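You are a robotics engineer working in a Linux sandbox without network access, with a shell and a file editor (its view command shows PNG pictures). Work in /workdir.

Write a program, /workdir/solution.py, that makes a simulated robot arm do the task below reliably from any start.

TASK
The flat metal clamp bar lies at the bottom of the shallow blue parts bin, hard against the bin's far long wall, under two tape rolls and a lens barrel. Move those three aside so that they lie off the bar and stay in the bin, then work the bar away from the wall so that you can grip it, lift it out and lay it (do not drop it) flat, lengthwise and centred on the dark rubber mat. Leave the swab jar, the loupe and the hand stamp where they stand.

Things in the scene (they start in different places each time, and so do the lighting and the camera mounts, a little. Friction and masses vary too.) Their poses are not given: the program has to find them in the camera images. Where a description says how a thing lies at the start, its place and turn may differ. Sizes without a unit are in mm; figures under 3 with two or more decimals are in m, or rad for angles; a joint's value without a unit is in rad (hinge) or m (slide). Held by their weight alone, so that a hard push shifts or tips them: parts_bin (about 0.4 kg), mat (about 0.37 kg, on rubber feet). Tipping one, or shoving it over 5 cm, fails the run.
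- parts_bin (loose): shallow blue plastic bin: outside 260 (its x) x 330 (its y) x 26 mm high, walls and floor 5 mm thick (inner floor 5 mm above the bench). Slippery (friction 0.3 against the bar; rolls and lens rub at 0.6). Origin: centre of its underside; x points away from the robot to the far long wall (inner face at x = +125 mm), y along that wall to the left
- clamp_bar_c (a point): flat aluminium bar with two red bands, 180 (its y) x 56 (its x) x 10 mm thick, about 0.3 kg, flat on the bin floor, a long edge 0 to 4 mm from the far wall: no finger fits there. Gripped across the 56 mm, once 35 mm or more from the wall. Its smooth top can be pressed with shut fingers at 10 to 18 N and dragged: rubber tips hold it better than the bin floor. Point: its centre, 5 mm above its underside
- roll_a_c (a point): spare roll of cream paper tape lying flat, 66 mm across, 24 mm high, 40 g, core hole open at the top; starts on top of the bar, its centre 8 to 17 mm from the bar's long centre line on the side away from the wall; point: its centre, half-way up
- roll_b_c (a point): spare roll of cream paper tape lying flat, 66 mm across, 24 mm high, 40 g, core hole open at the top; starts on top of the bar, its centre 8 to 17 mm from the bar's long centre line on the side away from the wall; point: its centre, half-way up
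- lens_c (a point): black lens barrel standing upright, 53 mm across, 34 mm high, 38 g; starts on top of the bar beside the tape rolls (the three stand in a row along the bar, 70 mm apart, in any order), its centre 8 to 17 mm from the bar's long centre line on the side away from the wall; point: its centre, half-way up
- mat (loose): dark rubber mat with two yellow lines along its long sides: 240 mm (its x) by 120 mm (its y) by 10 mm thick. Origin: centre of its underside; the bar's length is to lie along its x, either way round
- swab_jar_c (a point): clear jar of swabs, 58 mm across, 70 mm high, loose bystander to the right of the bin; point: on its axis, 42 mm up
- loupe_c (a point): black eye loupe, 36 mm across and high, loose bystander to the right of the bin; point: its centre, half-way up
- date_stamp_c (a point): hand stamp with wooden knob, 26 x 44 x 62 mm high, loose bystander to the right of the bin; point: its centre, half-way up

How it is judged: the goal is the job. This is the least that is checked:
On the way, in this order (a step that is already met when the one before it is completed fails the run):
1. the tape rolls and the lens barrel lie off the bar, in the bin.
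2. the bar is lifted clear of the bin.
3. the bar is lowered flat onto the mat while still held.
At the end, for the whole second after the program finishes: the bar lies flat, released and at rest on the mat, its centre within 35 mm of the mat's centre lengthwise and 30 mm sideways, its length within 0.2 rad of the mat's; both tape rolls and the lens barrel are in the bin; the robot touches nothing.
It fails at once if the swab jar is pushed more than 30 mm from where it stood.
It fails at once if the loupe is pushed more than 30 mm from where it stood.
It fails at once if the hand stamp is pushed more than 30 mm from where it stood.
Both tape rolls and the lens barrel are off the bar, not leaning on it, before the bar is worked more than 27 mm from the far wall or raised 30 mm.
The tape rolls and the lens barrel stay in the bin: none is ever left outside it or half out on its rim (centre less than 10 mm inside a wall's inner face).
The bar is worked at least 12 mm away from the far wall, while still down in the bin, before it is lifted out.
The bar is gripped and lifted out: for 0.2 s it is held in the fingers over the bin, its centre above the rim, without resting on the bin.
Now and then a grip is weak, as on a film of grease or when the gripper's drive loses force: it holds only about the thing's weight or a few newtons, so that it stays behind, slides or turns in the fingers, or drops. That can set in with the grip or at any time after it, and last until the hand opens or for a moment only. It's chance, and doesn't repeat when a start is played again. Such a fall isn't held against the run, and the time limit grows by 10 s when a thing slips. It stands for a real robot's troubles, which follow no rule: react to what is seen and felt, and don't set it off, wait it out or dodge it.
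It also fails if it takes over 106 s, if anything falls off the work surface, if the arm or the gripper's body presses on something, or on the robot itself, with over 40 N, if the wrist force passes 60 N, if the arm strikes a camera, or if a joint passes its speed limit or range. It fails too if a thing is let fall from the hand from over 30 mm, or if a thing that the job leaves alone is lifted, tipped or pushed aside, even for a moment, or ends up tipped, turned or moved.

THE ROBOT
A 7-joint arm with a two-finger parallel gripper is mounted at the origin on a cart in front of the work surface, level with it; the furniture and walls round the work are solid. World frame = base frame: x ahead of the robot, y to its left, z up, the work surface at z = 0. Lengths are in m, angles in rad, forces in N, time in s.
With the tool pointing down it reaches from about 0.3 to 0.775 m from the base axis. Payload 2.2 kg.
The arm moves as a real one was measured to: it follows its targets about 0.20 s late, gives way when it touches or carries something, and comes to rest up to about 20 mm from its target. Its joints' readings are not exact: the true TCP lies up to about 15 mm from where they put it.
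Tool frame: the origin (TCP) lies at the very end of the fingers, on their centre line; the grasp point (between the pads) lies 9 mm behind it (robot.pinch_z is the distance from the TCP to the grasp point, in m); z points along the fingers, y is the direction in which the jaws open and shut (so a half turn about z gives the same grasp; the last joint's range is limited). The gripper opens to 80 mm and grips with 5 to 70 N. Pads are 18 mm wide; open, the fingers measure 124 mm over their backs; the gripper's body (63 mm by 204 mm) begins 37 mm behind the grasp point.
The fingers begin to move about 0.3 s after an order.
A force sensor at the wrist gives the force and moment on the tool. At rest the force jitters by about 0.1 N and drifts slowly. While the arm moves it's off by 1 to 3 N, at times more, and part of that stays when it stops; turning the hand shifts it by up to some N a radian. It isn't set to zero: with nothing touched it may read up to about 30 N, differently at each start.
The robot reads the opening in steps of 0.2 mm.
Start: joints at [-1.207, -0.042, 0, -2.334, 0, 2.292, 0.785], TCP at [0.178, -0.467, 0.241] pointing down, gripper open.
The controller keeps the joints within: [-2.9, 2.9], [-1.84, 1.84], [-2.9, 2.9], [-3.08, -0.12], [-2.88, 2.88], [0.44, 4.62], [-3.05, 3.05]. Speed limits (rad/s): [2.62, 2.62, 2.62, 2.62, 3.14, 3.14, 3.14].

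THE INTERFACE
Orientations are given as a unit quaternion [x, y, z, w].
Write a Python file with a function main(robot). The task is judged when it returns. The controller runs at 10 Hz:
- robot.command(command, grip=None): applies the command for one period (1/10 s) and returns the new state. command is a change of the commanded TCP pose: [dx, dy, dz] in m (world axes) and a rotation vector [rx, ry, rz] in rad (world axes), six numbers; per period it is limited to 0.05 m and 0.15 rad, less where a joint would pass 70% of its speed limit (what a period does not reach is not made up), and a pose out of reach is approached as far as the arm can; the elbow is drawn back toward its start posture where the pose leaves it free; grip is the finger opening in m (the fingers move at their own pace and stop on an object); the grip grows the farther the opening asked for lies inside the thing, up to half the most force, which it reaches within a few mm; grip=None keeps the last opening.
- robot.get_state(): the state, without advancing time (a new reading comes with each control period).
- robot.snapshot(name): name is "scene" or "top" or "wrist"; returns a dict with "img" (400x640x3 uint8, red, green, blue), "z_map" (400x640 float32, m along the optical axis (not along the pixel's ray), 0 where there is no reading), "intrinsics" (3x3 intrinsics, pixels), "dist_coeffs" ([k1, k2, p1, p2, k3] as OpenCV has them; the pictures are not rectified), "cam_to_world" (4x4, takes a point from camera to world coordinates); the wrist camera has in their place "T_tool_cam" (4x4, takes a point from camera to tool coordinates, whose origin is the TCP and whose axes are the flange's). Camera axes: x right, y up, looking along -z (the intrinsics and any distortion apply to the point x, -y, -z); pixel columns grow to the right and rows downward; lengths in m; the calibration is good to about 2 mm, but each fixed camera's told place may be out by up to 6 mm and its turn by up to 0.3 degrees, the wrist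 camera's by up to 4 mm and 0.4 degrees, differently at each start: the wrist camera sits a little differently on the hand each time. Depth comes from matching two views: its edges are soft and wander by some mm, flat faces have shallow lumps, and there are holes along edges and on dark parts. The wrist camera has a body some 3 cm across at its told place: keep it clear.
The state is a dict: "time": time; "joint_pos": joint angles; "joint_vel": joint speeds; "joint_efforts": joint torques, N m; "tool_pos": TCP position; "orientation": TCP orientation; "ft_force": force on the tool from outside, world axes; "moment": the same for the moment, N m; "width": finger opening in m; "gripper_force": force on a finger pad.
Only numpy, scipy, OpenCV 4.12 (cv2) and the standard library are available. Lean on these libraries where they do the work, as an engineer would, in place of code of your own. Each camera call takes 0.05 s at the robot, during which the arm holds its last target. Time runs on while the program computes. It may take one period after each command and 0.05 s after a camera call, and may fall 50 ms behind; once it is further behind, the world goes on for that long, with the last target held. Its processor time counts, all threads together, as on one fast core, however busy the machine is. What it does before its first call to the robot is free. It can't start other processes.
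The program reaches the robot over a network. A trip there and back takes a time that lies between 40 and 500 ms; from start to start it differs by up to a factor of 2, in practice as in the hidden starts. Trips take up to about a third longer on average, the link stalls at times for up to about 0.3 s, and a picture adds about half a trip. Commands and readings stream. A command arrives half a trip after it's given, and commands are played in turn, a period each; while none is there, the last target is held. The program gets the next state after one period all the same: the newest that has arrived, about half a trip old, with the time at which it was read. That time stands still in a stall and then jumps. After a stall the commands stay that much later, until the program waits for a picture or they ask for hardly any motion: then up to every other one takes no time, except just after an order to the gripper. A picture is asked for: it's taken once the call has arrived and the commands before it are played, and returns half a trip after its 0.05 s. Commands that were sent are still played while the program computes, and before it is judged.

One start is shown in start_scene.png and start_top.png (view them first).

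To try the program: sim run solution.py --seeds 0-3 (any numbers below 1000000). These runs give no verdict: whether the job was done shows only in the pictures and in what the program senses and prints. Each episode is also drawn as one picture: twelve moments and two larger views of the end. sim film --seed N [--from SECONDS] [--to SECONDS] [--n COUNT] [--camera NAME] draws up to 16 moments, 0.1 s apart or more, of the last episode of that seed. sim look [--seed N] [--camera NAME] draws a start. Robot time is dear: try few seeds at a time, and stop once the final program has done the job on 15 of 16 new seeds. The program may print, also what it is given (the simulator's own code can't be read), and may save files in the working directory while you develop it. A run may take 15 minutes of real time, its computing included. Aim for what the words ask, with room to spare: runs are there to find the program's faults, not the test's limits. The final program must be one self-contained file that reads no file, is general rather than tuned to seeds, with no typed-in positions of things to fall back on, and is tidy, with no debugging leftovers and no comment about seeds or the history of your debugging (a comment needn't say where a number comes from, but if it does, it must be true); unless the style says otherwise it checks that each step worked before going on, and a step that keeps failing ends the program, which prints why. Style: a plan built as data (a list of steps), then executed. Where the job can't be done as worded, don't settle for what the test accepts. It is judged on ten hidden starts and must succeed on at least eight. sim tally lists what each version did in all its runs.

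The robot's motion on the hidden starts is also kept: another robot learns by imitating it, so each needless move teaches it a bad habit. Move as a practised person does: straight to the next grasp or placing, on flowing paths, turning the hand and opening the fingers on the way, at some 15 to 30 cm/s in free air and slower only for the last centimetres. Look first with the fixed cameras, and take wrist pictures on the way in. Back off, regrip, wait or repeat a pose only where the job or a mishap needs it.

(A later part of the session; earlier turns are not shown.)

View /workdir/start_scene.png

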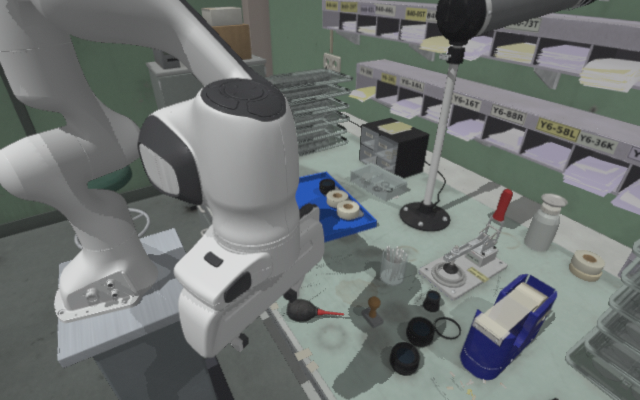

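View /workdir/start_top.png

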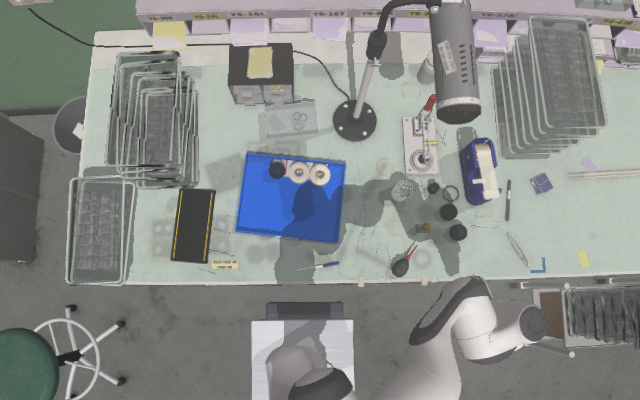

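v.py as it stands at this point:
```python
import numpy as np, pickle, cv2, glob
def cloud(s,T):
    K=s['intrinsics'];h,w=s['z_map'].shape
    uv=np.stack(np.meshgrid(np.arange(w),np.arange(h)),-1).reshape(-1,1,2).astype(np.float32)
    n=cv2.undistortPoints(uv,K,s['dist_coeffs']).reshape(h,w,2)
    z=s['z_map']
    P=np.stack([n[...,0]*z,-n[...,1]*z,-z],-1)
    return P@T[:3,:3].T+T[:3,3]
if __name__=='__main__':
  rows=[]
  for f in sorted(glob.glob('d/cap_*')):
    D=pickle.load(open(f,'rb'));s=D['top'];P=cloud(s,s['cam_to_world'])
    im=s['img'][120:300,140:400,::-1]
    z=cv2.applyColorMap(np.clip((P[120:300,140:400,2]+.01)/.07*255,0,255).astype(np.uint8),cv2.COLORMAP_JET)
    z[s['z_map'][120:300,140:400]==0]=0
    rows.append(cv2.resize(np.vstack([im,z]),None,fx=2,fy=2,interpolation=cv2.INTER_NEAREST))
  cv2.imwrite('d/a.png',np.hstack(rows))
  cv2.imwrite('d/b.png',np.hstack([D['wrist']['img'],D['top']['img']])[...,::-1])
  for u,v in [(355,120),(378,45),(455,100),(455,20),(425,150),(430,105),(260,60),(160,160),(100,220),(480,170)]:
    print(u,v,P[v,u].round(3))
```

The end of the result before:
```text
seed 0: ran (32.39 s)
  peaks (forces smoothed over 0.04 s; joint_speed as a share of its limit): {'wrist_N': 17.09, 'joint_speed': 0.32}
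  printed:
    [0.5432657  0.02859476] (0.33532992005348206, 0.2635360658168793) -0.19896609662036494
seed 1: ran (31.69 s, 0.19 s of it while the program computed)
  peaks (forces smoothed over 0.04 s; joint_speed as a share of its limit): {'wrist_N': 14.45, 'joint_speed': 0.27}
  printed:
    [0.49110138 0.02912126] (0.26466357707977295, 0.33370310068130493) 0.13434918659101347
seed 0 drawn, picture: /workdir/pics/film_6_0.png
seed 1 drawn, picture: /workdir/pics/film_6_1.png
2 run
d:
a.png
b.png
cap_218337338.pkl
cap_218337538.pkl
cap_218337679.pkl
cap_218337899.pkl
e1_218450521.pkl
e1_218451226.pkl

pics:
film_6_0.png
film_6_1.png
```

```bash
cd /workdir; cat > a1.py <<'E'
import numpy as np, pickle, cv2, glob
from scipy.spatial.transform import Rotation as Ro
from v import cloud
np.set_printoptions(precision=1,suppress=True,linewidth=200)
for j,f in enumerate(sorted(glob.glob('d/e1_*'))):
    top,L,S=pickle.load(open(f,'rb'))
    print(f)
    for i,(p,q,s) in enumerate(L):
        if j==0 and (i%2==0 or i>200) or i%10==9:print(i,'%.2f'%s['time'],p*1e3,(s['tool_pos']-p)*1e3,np.degrees((Ro.from_quat(s['orientation'])*Ro.from_quat(q).inv()).as_rotvec()),s['ft_force']-L[0][2]['ft_force'],'%.1f %.1f'%(s['width']*1e3,s['gripper_force']))
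    ims=[]
    for w,s0,s,n in S[1:]:
        print(n,s0['time'],s['time'])
        T=np.eye(4);T[:3,:3]=Ro.from_quat(s['orientation']).as_matrix();T[:3,3]=s['tool_pos']
        P=cloud(w,T@w['T_tool_cam'])
        z=cv2.applyColorMap(np.clip((P[...,2]+.02)/.12*255,0,255).astype(np.uint8),cv2.COLORMAP_JET);z[w['z_map']==0]=0
        ims.append(np.vstack([w['img'][...,::-1],z]))
    cv2.imwrite('d/w%d.png'%j,np.vstack([np.hstack(ims[:3]),np.hstack(ims[3:6])]))
E
python a1.py
```

View /workdir/d/w0.png

View /workdir/pics/film_6_0.png

```text
d/e1_218450521.pkl
0 0.57 [ 178.6 -464.2  238.6] [-1.3 -1.7  0.2] [-0. -0.  0.] [0. 0. 0.] 80.4 0.0
2 0.78 [ 188.4 -451.7  237.1] [-11.  -14.1   1.5] [0.  0.  0.4] [-0.1  0.  -0.2] 80.4 0.0
4 0.96 [ 206.5 -428.4  234.4] [-26.6 -34.1   2.1] [0.3 0.1 1.2] [-0.2 -0.1 -0.3] 80.4 0.0
6 1.18 [ 231.6 -396.1  230.7] [-35.9 -50.4  -0.1] [1.1 0.5 1.8] [-0.9 -0.5 -1.1] 80.4 0.0
8 1.35 [ 262.3 -356.7  226.1] [-46.1 -67.    1.5] [1.4 1.  2.5] [-0.1 -0.4  0. ] 80.4 0.0
9 1.47 [ 279.3 -334.8  223.5] [-47.6 -70.2   2.4] [1.3 1.2 2.7] [ 0.3  0.2 -0.9] 80.4 0.0
10 1.57 [ 297.1 -311.8  220.9] [-49.1 -72.9   3.2] [1.3 1.2 2.9] [-0.3  0.5 -1. ] 80.4 0.0
12 1.77 [ 334.8 -263.3  215.2] [-54.3 -79.8   4.7] [1.2 1.3 3.2] [-0.8  0.2 -0.2] 80.4 0.0
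14 1.97 [ 373.9 -213.   209.4] [-57.8 -82.3   6. ] [1.  1.4 3.4] [-0.1  1.   0.1] 80.4 0.0
16 2.17 [ 412.9 -162.8  203.5] [-59.8 -81.3   7.3] [0.6 1.4 3.4] [ 1.4  0.8 -0.9] 80.4 0.0
18 2.37 [ 450.6 -114.3  197.9] [-65.  -79.9  10.7] [-0.2  1.3  3.4] [0.4 0.3 0.4] 80.4 0.0
19 2.47 [468.5 -91.3 195.2] [-67.1 -76.4  11.1] [-0.5  1.1  3.3] [-0.3 -0.4 -0.2] 80.4 0.0
20 2.57 [485.5 -69.4 192.7] [-67.6 -72.3  11.5] [-0.4  0.9  3. ] [-0.2  0.4 -0.9] 80.4 0.0
22 2.76 [516.2 -29.9 188.1] [-66.1 -67.2  12.6] [-0.5  0.6  2.7] [-0.9 -0.3  1.3] 80.4 0.0
24 2.98 [541.3   2.4 184.4] [-56.2 -55.   11.5] [-0.6  0.5  2.3] [-1.3 -0.  -0.2] 80.4 0.0
26 3.17 [559.4  25.7 181.6] [-44.6 -41.5   9. ] [-0.4 -0.   1.9] [-0.3 -0.5 -0. ] 80.4 0.0
28 3.38 [569.1  38.2 180.2] [-30.3 -24.1   5.5] [ 0.  -0.4  1.4] [-0.6 -0.2 -0.5] 80.4 0.0
29 3.45 [570.4  39.8 180. ] [-24.6 -17.6   3.9] [ 0.2 -0.4  1.2] [-0.5  0.2  0.4] 80.4 0.0
30 3.58 [570.4  39.8 180. ] [-15.5  -7.4   1.5] [ 0.4 -0.3  0.9] [-0.6  0.1 -0.4] 80.4 0.0
32 3.77 [570.4  39.8 180. ] [-7.4 -0.5 -1.1] [ 0.5 -0.2  0.6] [-0.5  0.4 -0.4] 80.4 0.0
34 3.98 [570.4  39.8 180. ] [-5.3 -2.  -2. ] [ 0.2 -0.2  0.5] [-1.1 -0.3 -0.3] 80.4 0.0
36 4.17 [570.4  39.8 180. ] [-4.6 -3.1 -2.4] [-0.2 -0.2  0.5] [-0.9 -0.2 -0.2] 80.4 0.0
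38 4.38 [570.4  39.8 180. ] [-4.2 -3.5 -2.9] [-0.6 -0.2  0.5] [-1.  -0.1 -0. ] 80.4 0.0
39 4.47 [570.4  39.8 180. ] [-4.  -3.7 -3.2] [-0.7 -0.2  0.5] [-1.  -0.3 -0.3] 80.4 0.0
40 4.81 [570.4  39.8 178. ] [-3.7 -3.4 -1.8] [-0.8 -0.1  0.3] [-0.9 -0.2  0. ] 80.4 0.0
42 5.00 [570.4  39.8 164.9] [-3.6 -3.6 11.2] [-0.9 -0.1  0.2] [-1.  -0.5  0.3] 80.4 0.0
44 5.19 [570.4  39.8 145. ] [-4.6 -4.2 27.5] [-1.   0.3  0.1] [-0.6 -0.4  1. ] 80.4 0.0
46 5.40 [570.4  39.8 125.1] [-5.7 -3.9 34.4] [-1.   0.9  0.1] [-0.9 -0.7  0.2] 80.4 0.0
48 5.61 [570.4  39.8 112. ] [-4.7 -3.4 26.5] [-0.7  1.1  0.1] [-0.8  0.1 -0.3] 80.4 0.0
49 5.70 [570.4  39.8 110. ] [-4.6 -3.2 18.9] [-0.5  1.1  0.1] [-1.  -0.6 -0.5] 80.4 0.0
50 5.81 [570.4  39.8 110. ] [-4.6 -3.1  9.2] [-0.5  1.2  0.1] [-1.  -0.6 -0.7] 80.4 0.0
52 6.01 [570.4  39.8 110. ] [-4.9 -3.2 -0.4] [-0.5  1.3  0.1] [-1.1 -0.4 -0.3] 80.4 0.0
54 6.18 [570.4  39.8 110. ] [-4.6 -3.4 -1.2] [-0.7  1.2  0.1] [-0.8 -0.3  0.1] 80.4 0.0
56 6.41 [570.4  39.8 110. ] [-4.5 -3.4 -1.5] [-0.8  1.2  0. ] [-1.1 -0.2  0.1] 80.4 0.0
58 6.60 [570.4  39.8 110. ] [-4.5 -3.2 -1.7] [-0.9  1.2 -0.2] [-0.7 -0.1 -0.2] 80.4 0.0
59 6.70 [570.4  39.8 110. ] [-4.5 -3.1 -1.9] [-0.9  1.2 -0.2] [-0.9 -0.3  0.1] 80.4 0.0
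60 7.03 [570.4  39.8 109.2] [-4.6 -2.9 -1.3] [-0.9  1.2 -0.5] [-0.6 -0.1  0.1] 80.4 0.0
62 7.24 [570.4  39.8 103.5] [-4.5 -2.9  4.3] [-0.9  1.2 -0.5] [-0.7 -0.3 -0. ] 80.4 0.0
64 7.44 [570.4  39.8  95. ] [-4.2 -3.2 12.3] [-1.   1.1 -0.5] [-1.  -0.3  0.4] 80.4 0.0
66 7.64 [570.4  39.8  86.5] [-4.1 -3.  15.4] [-1.   1.1 -0.5] [-0.8 -0.5  0.3] 80.4 0.0
68 7.84 [570.4  39.8  80.8] [-4.6 -2.9 11.7] [-0.9  1.1 -0.5] [-1.1  0.2  0.2] 80.4 0.0
69 7.92 [570.4  39.8  80. ] [-4.8 -3.   8.8] [-0.9  1.1 -0.5] [-1.  -0.7  0.2] 80.4 0.0
70 8.04 [570.4  39.8  80. ] [-5.1 -3.   4.4] [-0.9  1.2 -0.5] [-1.1 -0.3 -0.1] 80.4 0.0
72 8.24 [570.4  39.8  80. ] [-5.4 -2.9  0.6] [-0.9  1.2 -0.5] [-0.9 -0.1 -0.1] 80.4 0.0
74 8.44 [570.4  39.8  80. ] [-5.3 -2.9  0.4] [-0.9  1.2 -0.5] [-1.  -0.2  0.1] 80.4 0.0
76 8.64 [570.4  39.8  80. ] [-5.3 -2.9  0.4] [-0.9  1.2 -0.5] [-1.  -0.3  0.2] 80.4 0.0
78 8.83 [570.4  39.8  80. ] [-5.3 -2.9  0.3] [-0.9  1.2 -0.5] [-1.  -0.3  0.3] 80.4 0.0
79 8.93 [570.4  39.8  80. ] [-5.3 -2.9  0.3] [-0.9  1.2 -0.5] [-1.  -0.3  0.2] 80.4 0.0
80 9.25 [573.4  39.8  80. ] [-8.3 -2.8  0.2] [-0.8  1.2 -0.5] [-0.8 -0.2  0.2] 80.4 0.0
82 9.44 [573.4  39.8  80. ] [-8.3 -2.8  0.2] [-0.8  1.2 -0.5] [-1.1 -0.2  0.1] 80.4 0.0
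84 9.67 [573.4  39.8  80. ] [-7.4 -3.1  0.8] [-0.8  1.1 -0.5] [-0.7 -0.2  0.3] 80.4 0.0
86 9.86 [573.4  39.8  80. ] [-7.4 -3.   0.8] [-0.8  1.1 -0.5] [-0.9 -0.2  0.3] 80.4 0.0
88 10.07 [573.4  39.8  80. ] [-7.4 -3.   0.7] [-0.8  1.1 -0.5] [-0.9 -0.1  0.2] 80.4 0.0
89 10.16 [573.4  39.8  80. ] [-7.4 -3.   0.7] [-0.8  1.1 -0.5] [-0.9 -0.3  0.3] 80.4 0.0
90 10.26 [576.4  39.8  80. ] [-10.4  -3.    0.7] [-0.8  1.1 -0.5] [-0.8 -0.2  0.2] 80.4 0.0
92 10.44 [576.4  39.8  80. ] [-10.2  -3.    0.8] [-0.8  1.1 -0.5] [-1.  -0.3  0.5] 80.4 0.0
94 10.66 [576.4  39.8  80. ] [-7.7 -3.   1.4] [-0.8  0.9 -0.5] [-0.7 -0.3 -0. ] 80.4 0.0
96 10.87 [576.4  39.8  80. ] [-7.3 -3.   1. ] [-0.8  0.9 -0.5] [-0.7 -0.3 -0. ] 80.4 0.0
98 11.07 [576.4  39.8  80. ] [-7.3 -2.9  0.9] [-0.8  0.9 -0.5] [-0.5 -0.3 -0. ] 80.4 0.0
99 11.17 [576.4  39.8  80. ] [-7.2 -3.   1. ] [-0.8  0.9 -0.5] [-0.5 -0.4 -0. ] 80.4 0.0
100 11.25 [573.4  39.8  80. ] [-4.2 -2.9  1. ] [-0.8  0.9 -0.5] [-0.5 -0.3 -0. ] 80.4 0.0
102 11.47 [573.4  39.8  80. ] [-4.2 -2.9  1. ] [-0.8  0.9 -0.5] [-0.4 -0.4 -0.1] 80.4 0.0
104 11.66 [573.4  39.8  80. ] [-4.2 -2.7  1. ] [-0.8  0.9 -0.5] [-0.5 -0.4 -0. ] 80.4 0.0
106 11.87 [573.4  39.8  80. ] [-4.3 -2.7  0.9] [-0.8  0.9 -0.5] [-0.6 -0.4 -0.2] 80.4 0.0
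108 12.07 [573.4  39.8  80. ] [-4.3 -2.7  0.9] [-0.8  0.9 -0.5] [-0.5 -0.6 -0.1] 80.4 0.0
109 12.15 [573.4  39.8  80. ] [-4.3 -2.8  0.9] [-0.8  0.9 -0.5] [-0.6 -0.4 -0.2] 80.4 0.0
110 12.27 [570.4  39.8  80. ] [-1.3 -2.7  0.9] [-0.8  0.9 -0.5] [-0.5 -0.5 -0.2] 80.4 0.0
112 12.44 [570.4  39.8  80. ] [-1.3 -2.7  0.9] [-0.8  0.9 -0.5] [-0.5 -0.5  0. ] 80.4 0.0
114 12.67 [570.4  39.8  80. ] [-1.3 -2.5  0.9] [-0.8  0.9 -0.5] [-0.6 -0.3  0.1] 80.4 0.0
116 12.86 [570.4  39.8  80. ] [-1.3 -2.5  0.9] [-0.8  0.9 -0.5] [-0.7 -0.3  0.1] 80.4 0.0
118 13.06 [570.4  39.8  80. ] [-1.3 -2.5  0.9] [-0.8  0.9 -0.5] [-0.7 -0.4  0.1] 80.4 0.0
119 13.16 [570.4  39.8  80. ] [-1.3 -2.5  0.9] [-0.8  0.9 -0.5] [-0.7 -0.4  0.1] 80.4 0.0
120 13.26 [570.4  42.8  80. ] [-1.3 -5.5  0.9] [-0.8  0.9 -0.5] [-0.7 -0.3  0.1] 80.4 0.0
122 13.47 [570.4  42.8  80. ] [-1.3 -5.1  0.9] [-0.8  0.9 -0.4] [-0.6 -0.6  0.4] 80.4 0.0
124 13.67 [570.4  42.8  80. ] [-1.5 -2.6  0.9] [-0.8  0.9 -0.3] [-0.5 -0.2  0. ] 80.4 0.0
126 13.87 [570.4  42.8  80. ] [-1.6 -2.3  0.9] [-0.8  0.9 -0.2] [-0.6 -0.1 -0.2] 80.4 0.0
128 14.07 [570.4  42.8  80. ] [-1.5 -2.7  0.8] [-0.8  0.9 -0.3] [-0.8 -0.2 -0.1] 80.4 0.0
129 14.17 [570.4  42.8  80. ] [-1.5 -2.8  0.9] [-0.8  0.9 -0.3] [-0.7 -0.2 -0.1] 80.4 0.0
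130 14.26 [570.4  45.8  80. ] [-1.5 -5.7  0.9] [-0.8  0.9 -0.3] [-0.8 -0.3 -0.1] 80.4 0.0
132 14.46 [570.4  45.8  80. ] [-1.6 -5.3  0.8] [-0.8  0.9 -0.3] [-0.9 -0.1 -0.4] 80.4 0.0
134 14.66 [570.4  45.8  80. ] [-1.7 -3.   0.9] [-0.7  0.9 -0.1] [-0.7 -0.1 -0.1] 80.4 0.0
136 14.87 [570.4  45.8  80. ] [-1.8 -2.4  0.9] [-0.7  0.9 -0.1] [-0.7 -0.2 -0. ] 80.4 0.0
138 15.07 [570.4  45.8  80. ] [-1.7 -2.8  0.9] [-0.8  0.9 -0.1] [-0.8 -0.3  0.1] 80.4 0.0
139 15.16 [570.4  45.8  80. ] [-1.7 -2.9  0.9] [-0.8  0.9 -0.1] [-0.8 -0.3  0.1] 80.4 0.0
140 15.27 [570.4  39.8  80. ] [-1.7  3.1  0.9] [-0.8  0.9 -0.1] [-0.9 -0.3  0.1] 80.4 0.0
142 15.47 [570.4  39.8  80. ] [-1.7  2.4  0.9] [-0.8  0.9 -0.2] [-0.9 -0.3 -0.1] 80.4 0.0
144 15.67 [570.4  39.8  80. ] [-1.4 -1.6  0.9] [-0.9  0.9 -0.4] [-1.  -0.5 -0.3] 80.4 0.0
146 15.85 [570.4  39.8  80. ] [-1.4 -2.   0.9] [-0.9  0.9 -0.4] [-1.  -0.3 -0. ] 80.4 0.0
148 16.06 [570.4  39.8  80. ] [-1.4 -2.   0.8] [-0.9  0.9 -0.4] [-1.1 -0.3 -0.2] 80.4 0.0
149 16.17 [570.4  39.8  80. ] [-1.4 -1.9  0.9] [-0.9  0.9 -0.4] [-1.1 -0.3 -0. ] 80.4 0.0
150 16.27 [570.4  39.8  83. ] [-1.4 -2.  -2.2] [-0.9  0.9 -0.4] [-1.2 -0.3 -0. ] 80.4 0.0
152 16.47 [570.4  39.8  83. ] [-1.3 -2.  -2.1] [-0.9  0.9 -0.4] [-1.1 -0.3 -0.1] 80.4 0.0
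154 16.66 [570.4  39.8  83. ] [-1.4 -2.  -2.2] [-0.9  0.9 -0.4] [-1.1 -0.3 -0.1] 80.4 0.0
156 16.87 [570.4  39.8  83. ] [-1.4 -2.  -2.1] [-0.9  0.9 -0.4] [-1.1 -0.3 -0. ] 80.4 0.0
158 17.07 [570.4  39.8  83. ] [-1.4 -2.  -2.2] [-0.9  0.9 -0.4] [-1.2 -0.4 -0.1] 80.4 0.0
159 17.15 [570.4  39.8  83. ] [-1.4 -1.9 -2.2] [-0.9  0.9 -0.4] [-1.1 -0.3 -0.1] 80.4 0.0
160 17.27 [570.4  39.8  86. ] [-1.4 -2.  -5.2] [-0.9  0.9 -0.4] [-1.1 -0.3 -0.1] 80.4 0.0
162 17.46 [570.4  39.8  86. ] [-1.4 -1.9 -5.2] [-0.9  0.9 -0.4] [-1.1 -0.3 -0. ] 80.4 0.0
164 17.67 [570.4  39.8  86. ] [-1.4 -1.9 -5.2] [-0.9  0.9 -0.4] [-1.2 -0.3 -0.1] 80.4 0.0
166 17.86 [570.4  39.8  86. ] [-1.4 -2.  -5.2] [-0.9  0.9 -0.4] [-1.1 -0.2 -0. ] 80.4 0.0
168 18.07 [570.4  39.8  86. ] [-1.4 -2.  -5.1] [-0.9  0.9 -0.4] [-1.2 -0.2  0. ] 80.4 0.0
169 18.17 [570.4  39.8  86. ] [-1.4 -2.  -5.2] [-0.9  0.9 -0.4] [-1.2 -0.3  0. ] 80.4 0.0
170 18.24 [570.4  39.8  80. ] [-1.4 -1.9  0.9] [-0.9  0.9 -0.4] [-1.2 -0.2  0. ] 80.4 0.0
172 18.46 [570.4  39.8  80. ] [-1.4 -1.9  0.9] [-0.9  0.9 -0.4] [-1.2 -0.4  0.1] 80.4 0.0
174 18.66 [570.4  39.8  80. ] [-1.4 -1.9  0.9] [-0.9  0.9 -0.4] [-1.1 -0.3  0. ] 80.4 0.0
176 18.86 [570.4  39.8  80. ] [-1.4 -1.9  0.8] [-0.9  0.9 -0.4] [-1.2 -0.4  0. ] 80.4 0.0
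178 19.07 [570.4  39.8  80. ] [-1.4 -1.9  0.8] [-0.9  0.9 -0.4] [-1.1 -0.3  0. ] 80.4 0.0
179 19.16 [570.4  39.8  80. ] [-1.4 -1.9  0.8] [-0.9  0.9 -0.4] [-1.2 -0.4 -0. ] 80.4 0.0
180 19.27 [569.1  39.7  79.6] [-0.1 -1.8  1.2] [-0.9  0.9 -0.4] [-1.2 -0.4 -0. ] 80.4 0.0
182 19.47 [560.1  38.4  76.9] [ 8.8 -0.5  3.9] [-0.9  0.9 -0.4] [-1.1 -0.5  0.1] 80.4 0.0
184 19.67 [544.7  36.4  72.2] [21.   1.2  5.9] [-0.9  1.1 -0.4] [-1.2 -0.4  0.3] 77.1 0.0
186 19.87 [525.8  33.8  66.5] [31.   2.7  3.7] [-0.9  1.3 -0.4] [-0.3 -0.6 -0.2] 58.2 0.0
188 20.07 [506.2  31.2  60.6] [35.6  3.4  0.9] [-0.9  1.4 -0.4] [-1.4 -0.6  0. ] 38.2 0.0
189 20.16 [497.   29.9  57.8] [36.4  3.6  0.5] [-0.9  1.5 -0.4] [-0.9  0.1  0.4] 29.1 0.0
190 20.26 [488.7  28.8  55.3] [35.2  3.6  0.2] [-0.9  1.5 -0.4] [-0.2  0.  -0.2] 19.1 0.0
192 20.47 [476.1  27.1  51.5] [27.5  3.1 -1.4] [-0.9  1.5 -0.4] [-0.4 -0.6 -0.6] 1.2 0.0
194 20.67 [471.3  26.4  50. ] [15.7  1.8 -4.1] [-0.8  1.5 -0.4] [-1.1 -0.5  0.2] 0.5 0.0
196 20.87 [471.3  26.4  50. ] [ 4.9  0.8 -6.3] [-0.8  1.5 -0.3] [-1.2 -0.7 -0.6] 0.5 0.0
198 21.05 [471.3  26.4  50. ] [ 1.7  0.5 -6.1] [-0.8  1.4 -0.3] [-0.7 -0.4  0.1] 0.5 0.0
199 21.17 [471.3  26.4  50. ] [ 1.4  0.5 -5.6] [-0.8  1.4 -0.3] [-0.5 -0.5 -0.1] 0.5 0.0
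200 21.26 [471.3  26.4  50. ] [ 1.5  0.5 -5.4] [-0.8  1.4 -0.3] [-0.5 -0.4 -0.1] 0.5 0.0
201 21.37 [471.3  26.4  50. ] [ 1.5  0.6 -5.3] [-0.8  1.4 -0.3] [-0.4 -0.4 -0.1] 0.5 0.0
202 21.46 [471.3  26.4  50. ] [ 1.5  0.5 -5.3] [-0.8  1.4 -0.3] [-0.6 -0.3 -0. ] 0.5 0.0
203 21.56 [471.3  26.4  50. ] [ 1.5  0.5 -5.3] [-0.8  1.4 -0.3] [-0.5 -0.4 -0. ] 0.5 0.0
204 21.66 [471.3  26.4  50. ] [ 1.5  0.5 -5.3] [-0.8  1.4 -0.3] [-0.5 -0.3 -0. ] 0.5 0.0
205 21.77 [471.3  26.4  50. ] [ 1.5  0.5 -5.3] [-0.8  1.4 -0.3] [-0.6 -0.4  0. ] 0.5 0.0
206 21.86 [471.3  26.4  50. ] [ 1.5  0.5 -5.3] [-0.8  1.4 -0.3] [-0.5 -0.3  0. ] 0.5 0.0
207 22.20 [471.3  26.4  48.5] [ 1.5  0.5 -3.8] [-0.8  1.4 -0.3] [-0.5 -0.4  0.1] 0.5 0.0
208 22.30 [471.3  26.4  47. ] [ 1.5  0.5 -2.4] [-0.8  1.4 -0.3] [-0.5 -0.4  0. ] 0.5 0.0
209 22.40 [471.3  26.4  45.5] [ 1.4  0.5 -0.9] [-0.8  1.4 -0.3] [-0.6 -0.3  0.1] 0.5 0.0
210 22.50 [471.3  26.4  44. ] [1.1 0.5 0.4] [-0.8  1.3 -0.3] [-0.7 -0.4  0.2] 0.5 0.0
211 22.60 [471.3  26.4  42.5] [0.7 0.5 1.6] [-0.8  1.3 -0.3] [-0.7 -0.1  0.3] 0.5 0.0
212 22.70 [471.3  26.4  41. ] [0.3 0.5 2.8] [-0.8  1.3 -0.3] [-0.7 -0.4  0.2] 0.5 0.0
213 22.79 [471.3  26.4  39.5] [-0.2  0.5  4. ] [-0.8  1.2 -0.3] [-0.5 -0.2  0.2] 0.5 0.0
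214 22.89 [471.3  26.4  38. ] [-0.6  0.5  5.3] [-0.8  1.2 -0.3] [-0.4 -0.   0.2] 0.5 0.0
215 23.00 [471.3  26.4  36.5] [-1.   0.5  6.3] [-0.8  1.2 -0.3] [-0.8 -0.1  0.5] 0.5 0.0
216 23.09 [471.3  26.4  35. ] [-1.2  0.5  7.1] [-0.8  1.1 -0.3] [-0.9  0.3  0.1] 0.5 0.0
217 23.20 [471.3  26.4  33.5] [-1.4  0.5  7.4] [-0.8  1.1 -0.3] [-0.4 -0.   0.2] 0.5 0.0
218 23.29 [471.3  26.4  32. ] [-1.6  0.5  7.5] [-0.7  1.1 -0.3] [-0.6 -0.3  0.4] 0.5 0.0
219 23.38 [471.3  26.4  30.5] [-1.9  0.5  7.7] [-0.7  1.1 -0.3] [-0.8 -0.5  0.2] 0.5 0.0
220 23.50 [471.3  26.4  29. ] [-2.3  0.5  7.2] [-0.7  1.1 -0.3] [-0.8 -0.3  0. ] 0.5 0.0
221 23.60 [471.3  26.4  27.5] [-2.6  0.6  7.2] [-0.7  1.1 -0.3] [-0.7 -0.2  0.2] 0.5 0.0
222 23.70 [471.3  26.4  26. ] [-2.9  0.5  7.2] [-0.7  1.1 -0.3] [-0.5 -0.2 -0.1] 0.5 0.0
223 23.80 [471.3  26.4  24.5] [-3.2  0.5  7.3] [-0.7  1.1 -0.3] [-0.5 -0.6  0. ] 0.5 0.0
224 23.89 [471.3  26.4  23. ] [-3.5  0.5  7.4] [-0.7  1.1 -0.3] [-0.6 -0.4  0. ] 0.5 0.0
225 24.00 [471.3  26.4  21.5] [-3.8  0.5  7.4] [-0.7  1.1 -0.3] [-0.6  0.2  0. ] 0.5 0.0
226 24.10 [471.3  26.4  20. ] [-4.1  0.5  7.4] [-0.7  1.1 -0.3] [-1.1 -0.6 -0.1] 0.5 0.0
227 24.19 [471.3  26.4  18.5] [-4.4  0.5  7.6] [-0.7  1.1 -0.3] [-0.8 -0.3  0.5] 0.5 0.0
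228 24.29 [471.3  26.4  17. ] [-4.7  0.5  7.7] [-0.7  1.1 -0.3] [-0.6 -0.3  0.3] 0.5 0.0
229 24.40 [471.3  26.4  15.5] [-5.1  0.5  7.6] [-0.7  1.1 -0.3] [-0.8 -0.2 -0.2] 0.5 0.0
230 24.50 [471.3  26.4  14. ] [-5.4  0.5  7.6] [-0.7  1.1 -0.3] [-0.4 -0.2 -0.1] 0.5 0.0
231 24.60 [471.3  26.4  12.5] [-5.7  0.5  7.7] [-0.7  1.1 -0.3] [-0.7 -0.3 -0.1] 0.5 0.0
232 24.70 [471.3  26.4  11. ] [-6.1  0.4  7.8] [-0.7  1.1 -0.3] [-0.6  0.1  0.1] 0.5 0.0
233 24.80 [471.3  26.4   9.5] [-6.4  0.4  7.8] [-0.7  1.1 -0.3] [-0.7 -0.2 -0. ] 0.5 0.0
234 24.90 [471.3  26.4   8. ] [-6.7  0.4  7.9] [-0.6  1.1 -0.3] [-0.6 -0.4 -0. ] 0.5 0.0
235 25.00 [471.3  26.4   6.5] [-6.8  0.4  8. ] [-0.6  1.1 -0.3] [-0.4 -0.4 -0. ] 0.5 0.0
236 25.10 [471.3  26.4   5. ] [-6.8  0.4  8.1] [-0.6  1.1 -0.3] [-0.3 -0.3  0.2] 0.5 0.0
237 25.20 [471.3  26.4   3.5] [-6.8  0.4  8.1] [-0.6  1.1 -0.3] [-0.6 -0.2  0.3] 0.5 0.0
238 25.28 [471.3  26.4   2. ] [-6.7  0.4  8.8] [-0.6  1.1 -0.3] [-4.7 -0.3  7.3] 0.5 3.4
239 25.38 [471.3  26.4   0.5] [-6.7  0.4 10.3] [-0.6  1.1 -0.3] [-3.5 -0.3  6.4] 0.5 3.1
240 25.50 [471.3  26.4  -1. ] [-6.7  0.4 11.8] [-0.6  1.1 -0.3] [-3.6 -0.3  6.4] 0.5 3.1
241 25.60 [471.3  26.4  -2.5] [-6.7  0.5 13.3] [-0.6  1.1 -0.3] [-3.7 -0.2  6.5] 0.5 3.1
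242 25.70 [471.3  26.4  -4. ] [-6.7  0.4 14.8] [-0.6  1.1 -0.3] [-4.2 -0.3  7.8] 0.5 3.8
243 25.80 [471.3  26.4  -5.5] [-6.6  0.5 16.2] [-0.6  1.1 -0.3] [-5.  -0.3  9.2] 0.5 4.5
244 25.90 [471.3  26.4  -7. ] [-6.6  0.5 17.7] [-0.6  1.1 -0.3] [-5.6 -0.3 10.6] 0.5 5.2
245 26.00 [471.3  26.4  -7. ] [-6.7  0.5 17.7] [-0.6  1.1 -0.3] [-6.2 -0.4 11.8] 0.5 5.8
246 26.10 [471.3  26.4  -7. ] [-6.6  0.5 17.7] [-0.6  1.1 -0.3] [-6.9 -0.5 13.1] 0.5 6.5
247 26.19 [471.3  26.4  -7. ] [-6.6  0.4 17.7] [-0.6  1.1 -0.3] [-7.  -0.5 13.1] 0.5 6.5
248 26.30 [471.3  26.4  -7. ] [-6.6  0.5 17.7] [-0.6  1.1 -0.3] [-6.9 -0.5 13.2] 0.5 6.5
249 26.40 [471.3  26.4  -7. ] [-6.6  0.5 17.7] [-0.6  1.1 -0.3] [-6.8 -0.5 13.1] 0.5 6.5
250 26.48 [471.3  26.4  -7. ] [-6.6  0.4 17.6] [-0.6  1.1 -0.3] [-6.8 -0.6 13.2] 0.5 6.5
251 26.57 [471.3  26.4  -7. ] [-6.6  0.4 17.7] [-0.6  1.1 -0.3] [-6.9 -0.6 13.1] 0.5 6.5
252 26.69 [471.3  26.4  -7. ] [-6.7  0.4 17.7] [-0.6  1.1 -0.3] [-7.  -0.5 13.2] 0.5 6.5
253 26.79 [471.3  26.4  -7. ] [-6.6  0.4 17.7] [-0.6  1.1 -0.3] [-6.9 -0.5 13.1] 0.5 6.5
254 26.80 [471.3  26.4  -7. ] [-6.6  0.5 17.7] [-0.6  1.1 -0.3] [-6.9 -0.6 13.2] 0.5 6.5
255 27.00 [471.3  26.4  -7. ] [-6.6  0.4 17.7] [-0.6  1.1 -0.3] [-6.8 -0.6 13.2] 0.5 6.5
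256 27.10 [471.3  26.4  -7. ] [-6.6  0.4 17.7] [-0.6  1.1 -0.3] [-6.9 -0.6 13.1] 0.5 6.5
257 27.19 [471.3  26.4  -7. ] [-6.6  0.5 17.7] [-0.6  1.1 -0.3] [-6.9 -0.5 13.2] 0.5 6.5
258 27.50 [471.3  26.4  -4.6] [-6.6  0.4 15.2] [-0.6  1.1 -0.3] [-7.  -0.5 13.1] 0.5 6.5
259 27.61 [471.3  26.4   2. ] [-6.6  0.5  8.6] [-0.6  1.1 -0.3] [-6.8 -0.6 13.1] 0.5 6.5
260 27.70 [471.3  26.4  11.8] [-6.7  0.4 -1.2] [-0.6  1.1 -0.3] [-6.9 -0.6 13.1] 0.5 6.5
261 27.80 [471.3  26.4  23.6] [ -6.6   0.5 -12.9] [-0.6  1.1 -0.3] [-6.7 -0.5 11.9] 0.5 6.0
262 27.91 [471.3  26.4  36.5] [ -6.4   0.4 -25.5] [-0.6  1.  -0.3] [-2.4 -0.3  3. ] 5.1 1.5
263 28.00 [471.3  26.4  49.4] [ -5.2   0.3 -37.5] [-0.6  0.9 -0.3] [-0.8 -0.5 -0.3] 13.7 0.0
264 28.10 [471.3  26.4  61.2] [ -2.5   0.4 -45.3] [-0.6  0.5 -0.3] [-0.5  0.  -0.4] 23.5 0.0
265 28.21 [471.3  26.4  71. ] [  0.4   0.4 -46. ] [-0.6  0.3 -0.3] [-0.9  0.  -0.7] 34.5 0.0
266 28.31 [471.3  26.4  77.6] [  3.2   0.3 -40.8] [-0.7  0.2 -0.3] [-0.8 -0.4 -0.3] 44.5 0.0
267 28.41 [471.3  26.4  80. ] [  5.8   0.3 -30.2] [-0.7  0.1 -0.4] [-0.9 -0.8 -0.2] 54.5 0.0
268 28.51 [471.3  26.4  80. ] [  7.3   0.1 -18.4] [-0.8  0.  -0.4] [ 0.2 -0.2  1.2] 64.5 0.0
269 28.60 [471.3  26.4  80. ] [  7.3  -0.  -10.5] [-0.8 -0.1 -0.4] [-0.4 -0.8  0.7] 73.6 0.0
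270 28.71 [471.3  26.4  80. ] [ 6.3 -0.1 -5.5] [-0.8 -0.1 -0.4] [-1.  -0.4  0.4] 79.2 0.0
271 28.79 [471.3  26.4  80. ] [ 5.4 -0.2 -4.3] [-0.8 -0.1 -0.4] [-0.6 -0.4  0.5] 79.9 0.0
272 28.90 [471.3  26.4  80. ] [ 4.3 -0.2 -4.7] [-0.8 -0.  -0.4] [-0.7 -0.2 -0. ] 79.9 0.0
273 29.01 [471.3  26.4  80. ] [ 3.5 -0.3 -5.1] [-0.8  0.1 -0.4] [-0.6 -0.   0.1] 79.9 0.0
274 29.10 [471.3  26.4  80. ] [ 3.4 -0.3 -5.2] [-0.8  0.1 -0.4] [-0.6 -0.  -0.2] 79.9 0.0
275 29.21 [471.3  26.4  80. ] [ 3.4 -0.3 -5.2] [-0.8  0.1 -0.4] [-0.5 -0.  -0. ] 79.9 0.0
276 29.31 [471.3  26.4  80. ] [ 3.4 -0.3 -5.1] [-0.8  0.1 -0.4] [-0.5 -0.1  0. ] 79.9 0.0
277 29.39 [471.3  26.4  80. ] [ 3.4 -0.3 -5.1] [-0.8  0.1 -0.4] [-0.5  0.   0. ] 79.9 0.0
278 29.50 [471.3  26.4  80. ] [ 3.4 -0.2 -5.1] [-0.8  0.1 -0.4] [-0.5  0.  -0.1] 79.9 0.0
279 29.61 [471.3  26.4  80. ] [ 3.4 -0.2 -5.2] [-0.8  0.1 -0.4] [-0.5 -0.   0.1] 79.9 0.0
280 29.71 [471.3  26.4  80. ] [ 3.4 -0.3 -5.2] [-0.8  0.1 -0.4] [-0.5 -0.   0. ] 79.9 0.0
281 29.79 [471.3  26.4  80. ] [ 3.4 -0.2 -5.1] [-0.8  0.1 -0.4] [-0.5  0.   0. ] 79.9 0.0
282 29.90 [471.3  26.4  80. ] [ 3.4 -0.3 -5.1] [-0.8  0.1 -0.4] [-0.5  0.  -0. ] 79.9 0.0
283 30.00 [471.3  26.4  80. ] [ 3.4 -0.3 -5.1] [-0.8  0.1 -0.4] [-0.5  0.  -0.1] 79.9 0.0
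40 4.4667 4.6833
60 6.7 6.925
80 8.9333 9.1667
207 21.8583 22.1
258 27.1917 27.4
284 30.0 30.2583
d/e1_218451226.pkl
9 1.43 [ 292.6 -341.8  223.5] [-56.7 -68.2   2.9] [1.3 1.1 5.3] [ 0.1 -0.9 -0.1] 80.4 0.0
19 2.42 [ 506.5 -111.3  195.2] [-81.5 -73.4  12.4] [-0.1  0.8  6.4] [ 2.1 -0.2 -1. ] 80.4 0.0
29 3.42 [621.7  12.8 180. ] [-27.8 -16.5   3.6] [ 0.5 -0.3  2.1] [ 3.5 -1.4 -0.1] 80.4 0.0
39 4.42 [621.7  12.8 180. ] [-4.1 -3.4 -3.4] [-0.7 -0.   0.4] [ 3.6 -1.6 -0.7] 80.4 0.0
49 5.71 [621.7  12.8 110. ] [-4.9 -3.2 19.6] [-0.9  1.2 -0.3] [ 4.3 -2.6 -0.4] 80.4 0.0
59 6.69 [621.7  12.8 110. ] [-4.8 -2.8 -2.2] [-0.8  1.3 -0.5] [ 4.  -1.6 -0.6] 80.4 0.0
69 7.95 [621.7  12.8  80. ] [-5.  -2.6  9.4] [-0.8  1.3 -0.5] [ 3.6 -1.8 -0.6] 80.4 0.0
79 8.97 [621.7  12.8  80. ] [-5.6 -2.6 -0.1] [-0.8  1.3 -0.5] [ 3.6 -2.  -0.3] 80.4 0.0
89 10.22 [624.7  12.8  80. ] [-7.8 -2.6  0.4] [-0.8  1.2 -0.5] [ 3.7 -2.2 -0.3] 80.4 0.0
99 11.23 [627.7  12.8  80. ] [-7.5 -2.6  0.6] [-0.7  1.  -0.5] [ 3.7 -1.8 -0.5] 80.4 0.0
109 12.22 [624.7  12.8  80. ] [-4.5 -2.5  0.6] [-0.7  1.  -0.5] [ 3.7 -1.8 -0.6] 80.4 0.0
119 13.24 [621.7  12.8  80. ] [-1.6 -2.4  0.5] [-0.7  1.  -0.5] [ 3.9 -1.8 -0.5] 80.4 0.0
129 14.24 [621.7  15.8  80. ] [-1.6 -2.6  0.5] [-0.7  1.  -0.3] [ 3.8 -1.7 -0.5] 80.4 0.0
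139 15.24 [621.7  18.8  80. ] [-1.7 -2.7  0.5] [-0.7  1.  -0.1] [ 3.8 -1.9 -0.5] 80.4 0.0
149 16.24 [621.7  12.8  80. ] [-1.5 -1.9  0.5] [-0.9  1.  -0.5] [ 3.8 -1.6 -0.6] 80.4 0.0
159 17.23 [621.7  12.8  83. ] [-1.6 -1.9 -2.5] [-0.9  1.  -0.5] [ 3.8 -1.7 -0.6] 80.4 0.0
169 18.24 [621.7  12.8  86. ] [-1.6 -1.9 -5.5] [-0.9  1.  -0.5] [ 3.8 -1.7 -0.8] 80.4 0.0
179 19.24 [621.7  12.8  80. ] [-1.6 -1.8  0.5] [-0.9  1.  -0.5] [ 3.8 -1.7 -0.7] 80.4 0.0
189 20.23 [549.1  27.4  57.8] [ 43.1 -10.7   2.2] [-0.8  1.4  0.1] [ 3.4 -2.1 -1.1] 35.6 0.0
199 21.23 [523.7  32.5  50. ] [ 2.2 -3.6 -6.3] [-0.6  1.5  1. ] [ 3.9 -1.7 -0.3] 0.5 0.0
209 22.72 [523.7  32.5  45.5] [ 1.9 -3.7 -1.3] [-0.6  1.4  1. ] [ 3.8 -1.5 -0.5] 0.5 0.0
219 23.71 [523.7  32.5  30.5] [-1.8 -3.6  7.3] [-0.5  1.3  1. ] [ 3.3 -2.  -0.3] 0.5 0.0
229 24.70 [523.7  32.5  15.5] [-3.8 -3.5 10.8] [-0.5  1.3  1. ] [ 3.4 -1.6 -0.4] 0.5 0.0
239 25.71 [523.7  32.5   0.5] [-6.9 -3.4 11. ] [-0.4  1.3  0.9] [ 2.6 -1.8  3.8] 0.5 2.5
249 26.72 [523.7  32.5 -11.5] [-6.8 -3.4 22.7] [-0.4  1.2  0.9] [-2.3 -2.2 12.8] 0.5 6.5
259 27.72 [523.7  32.5 -11.5] [-6.8 -3.4 22.7] [-0.4  1.2  0.9] [-3.5 -2.3 15.2] 0.5 7.8
269 29.01 [523.7  32.5  77.4] [ -3.5  -2.4 -62.6] [-0.3  0.8  0.9] [ 4.  -1.8 -0.8] 42.9 0.0
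279 30.00 [523.7  32.5  80. ] [ 3.7 -3.4 -5.4] [-0.5  0.2  0.9] [ 3.7 -1.5 -0.5] 79.9 0.0
40 4.4167 4.7083
60 6.6917 6.9583
80 8.9667 9.2333
207 21.925 22.3833
261 27.8167 28.1
287 30.6917 31.025
```

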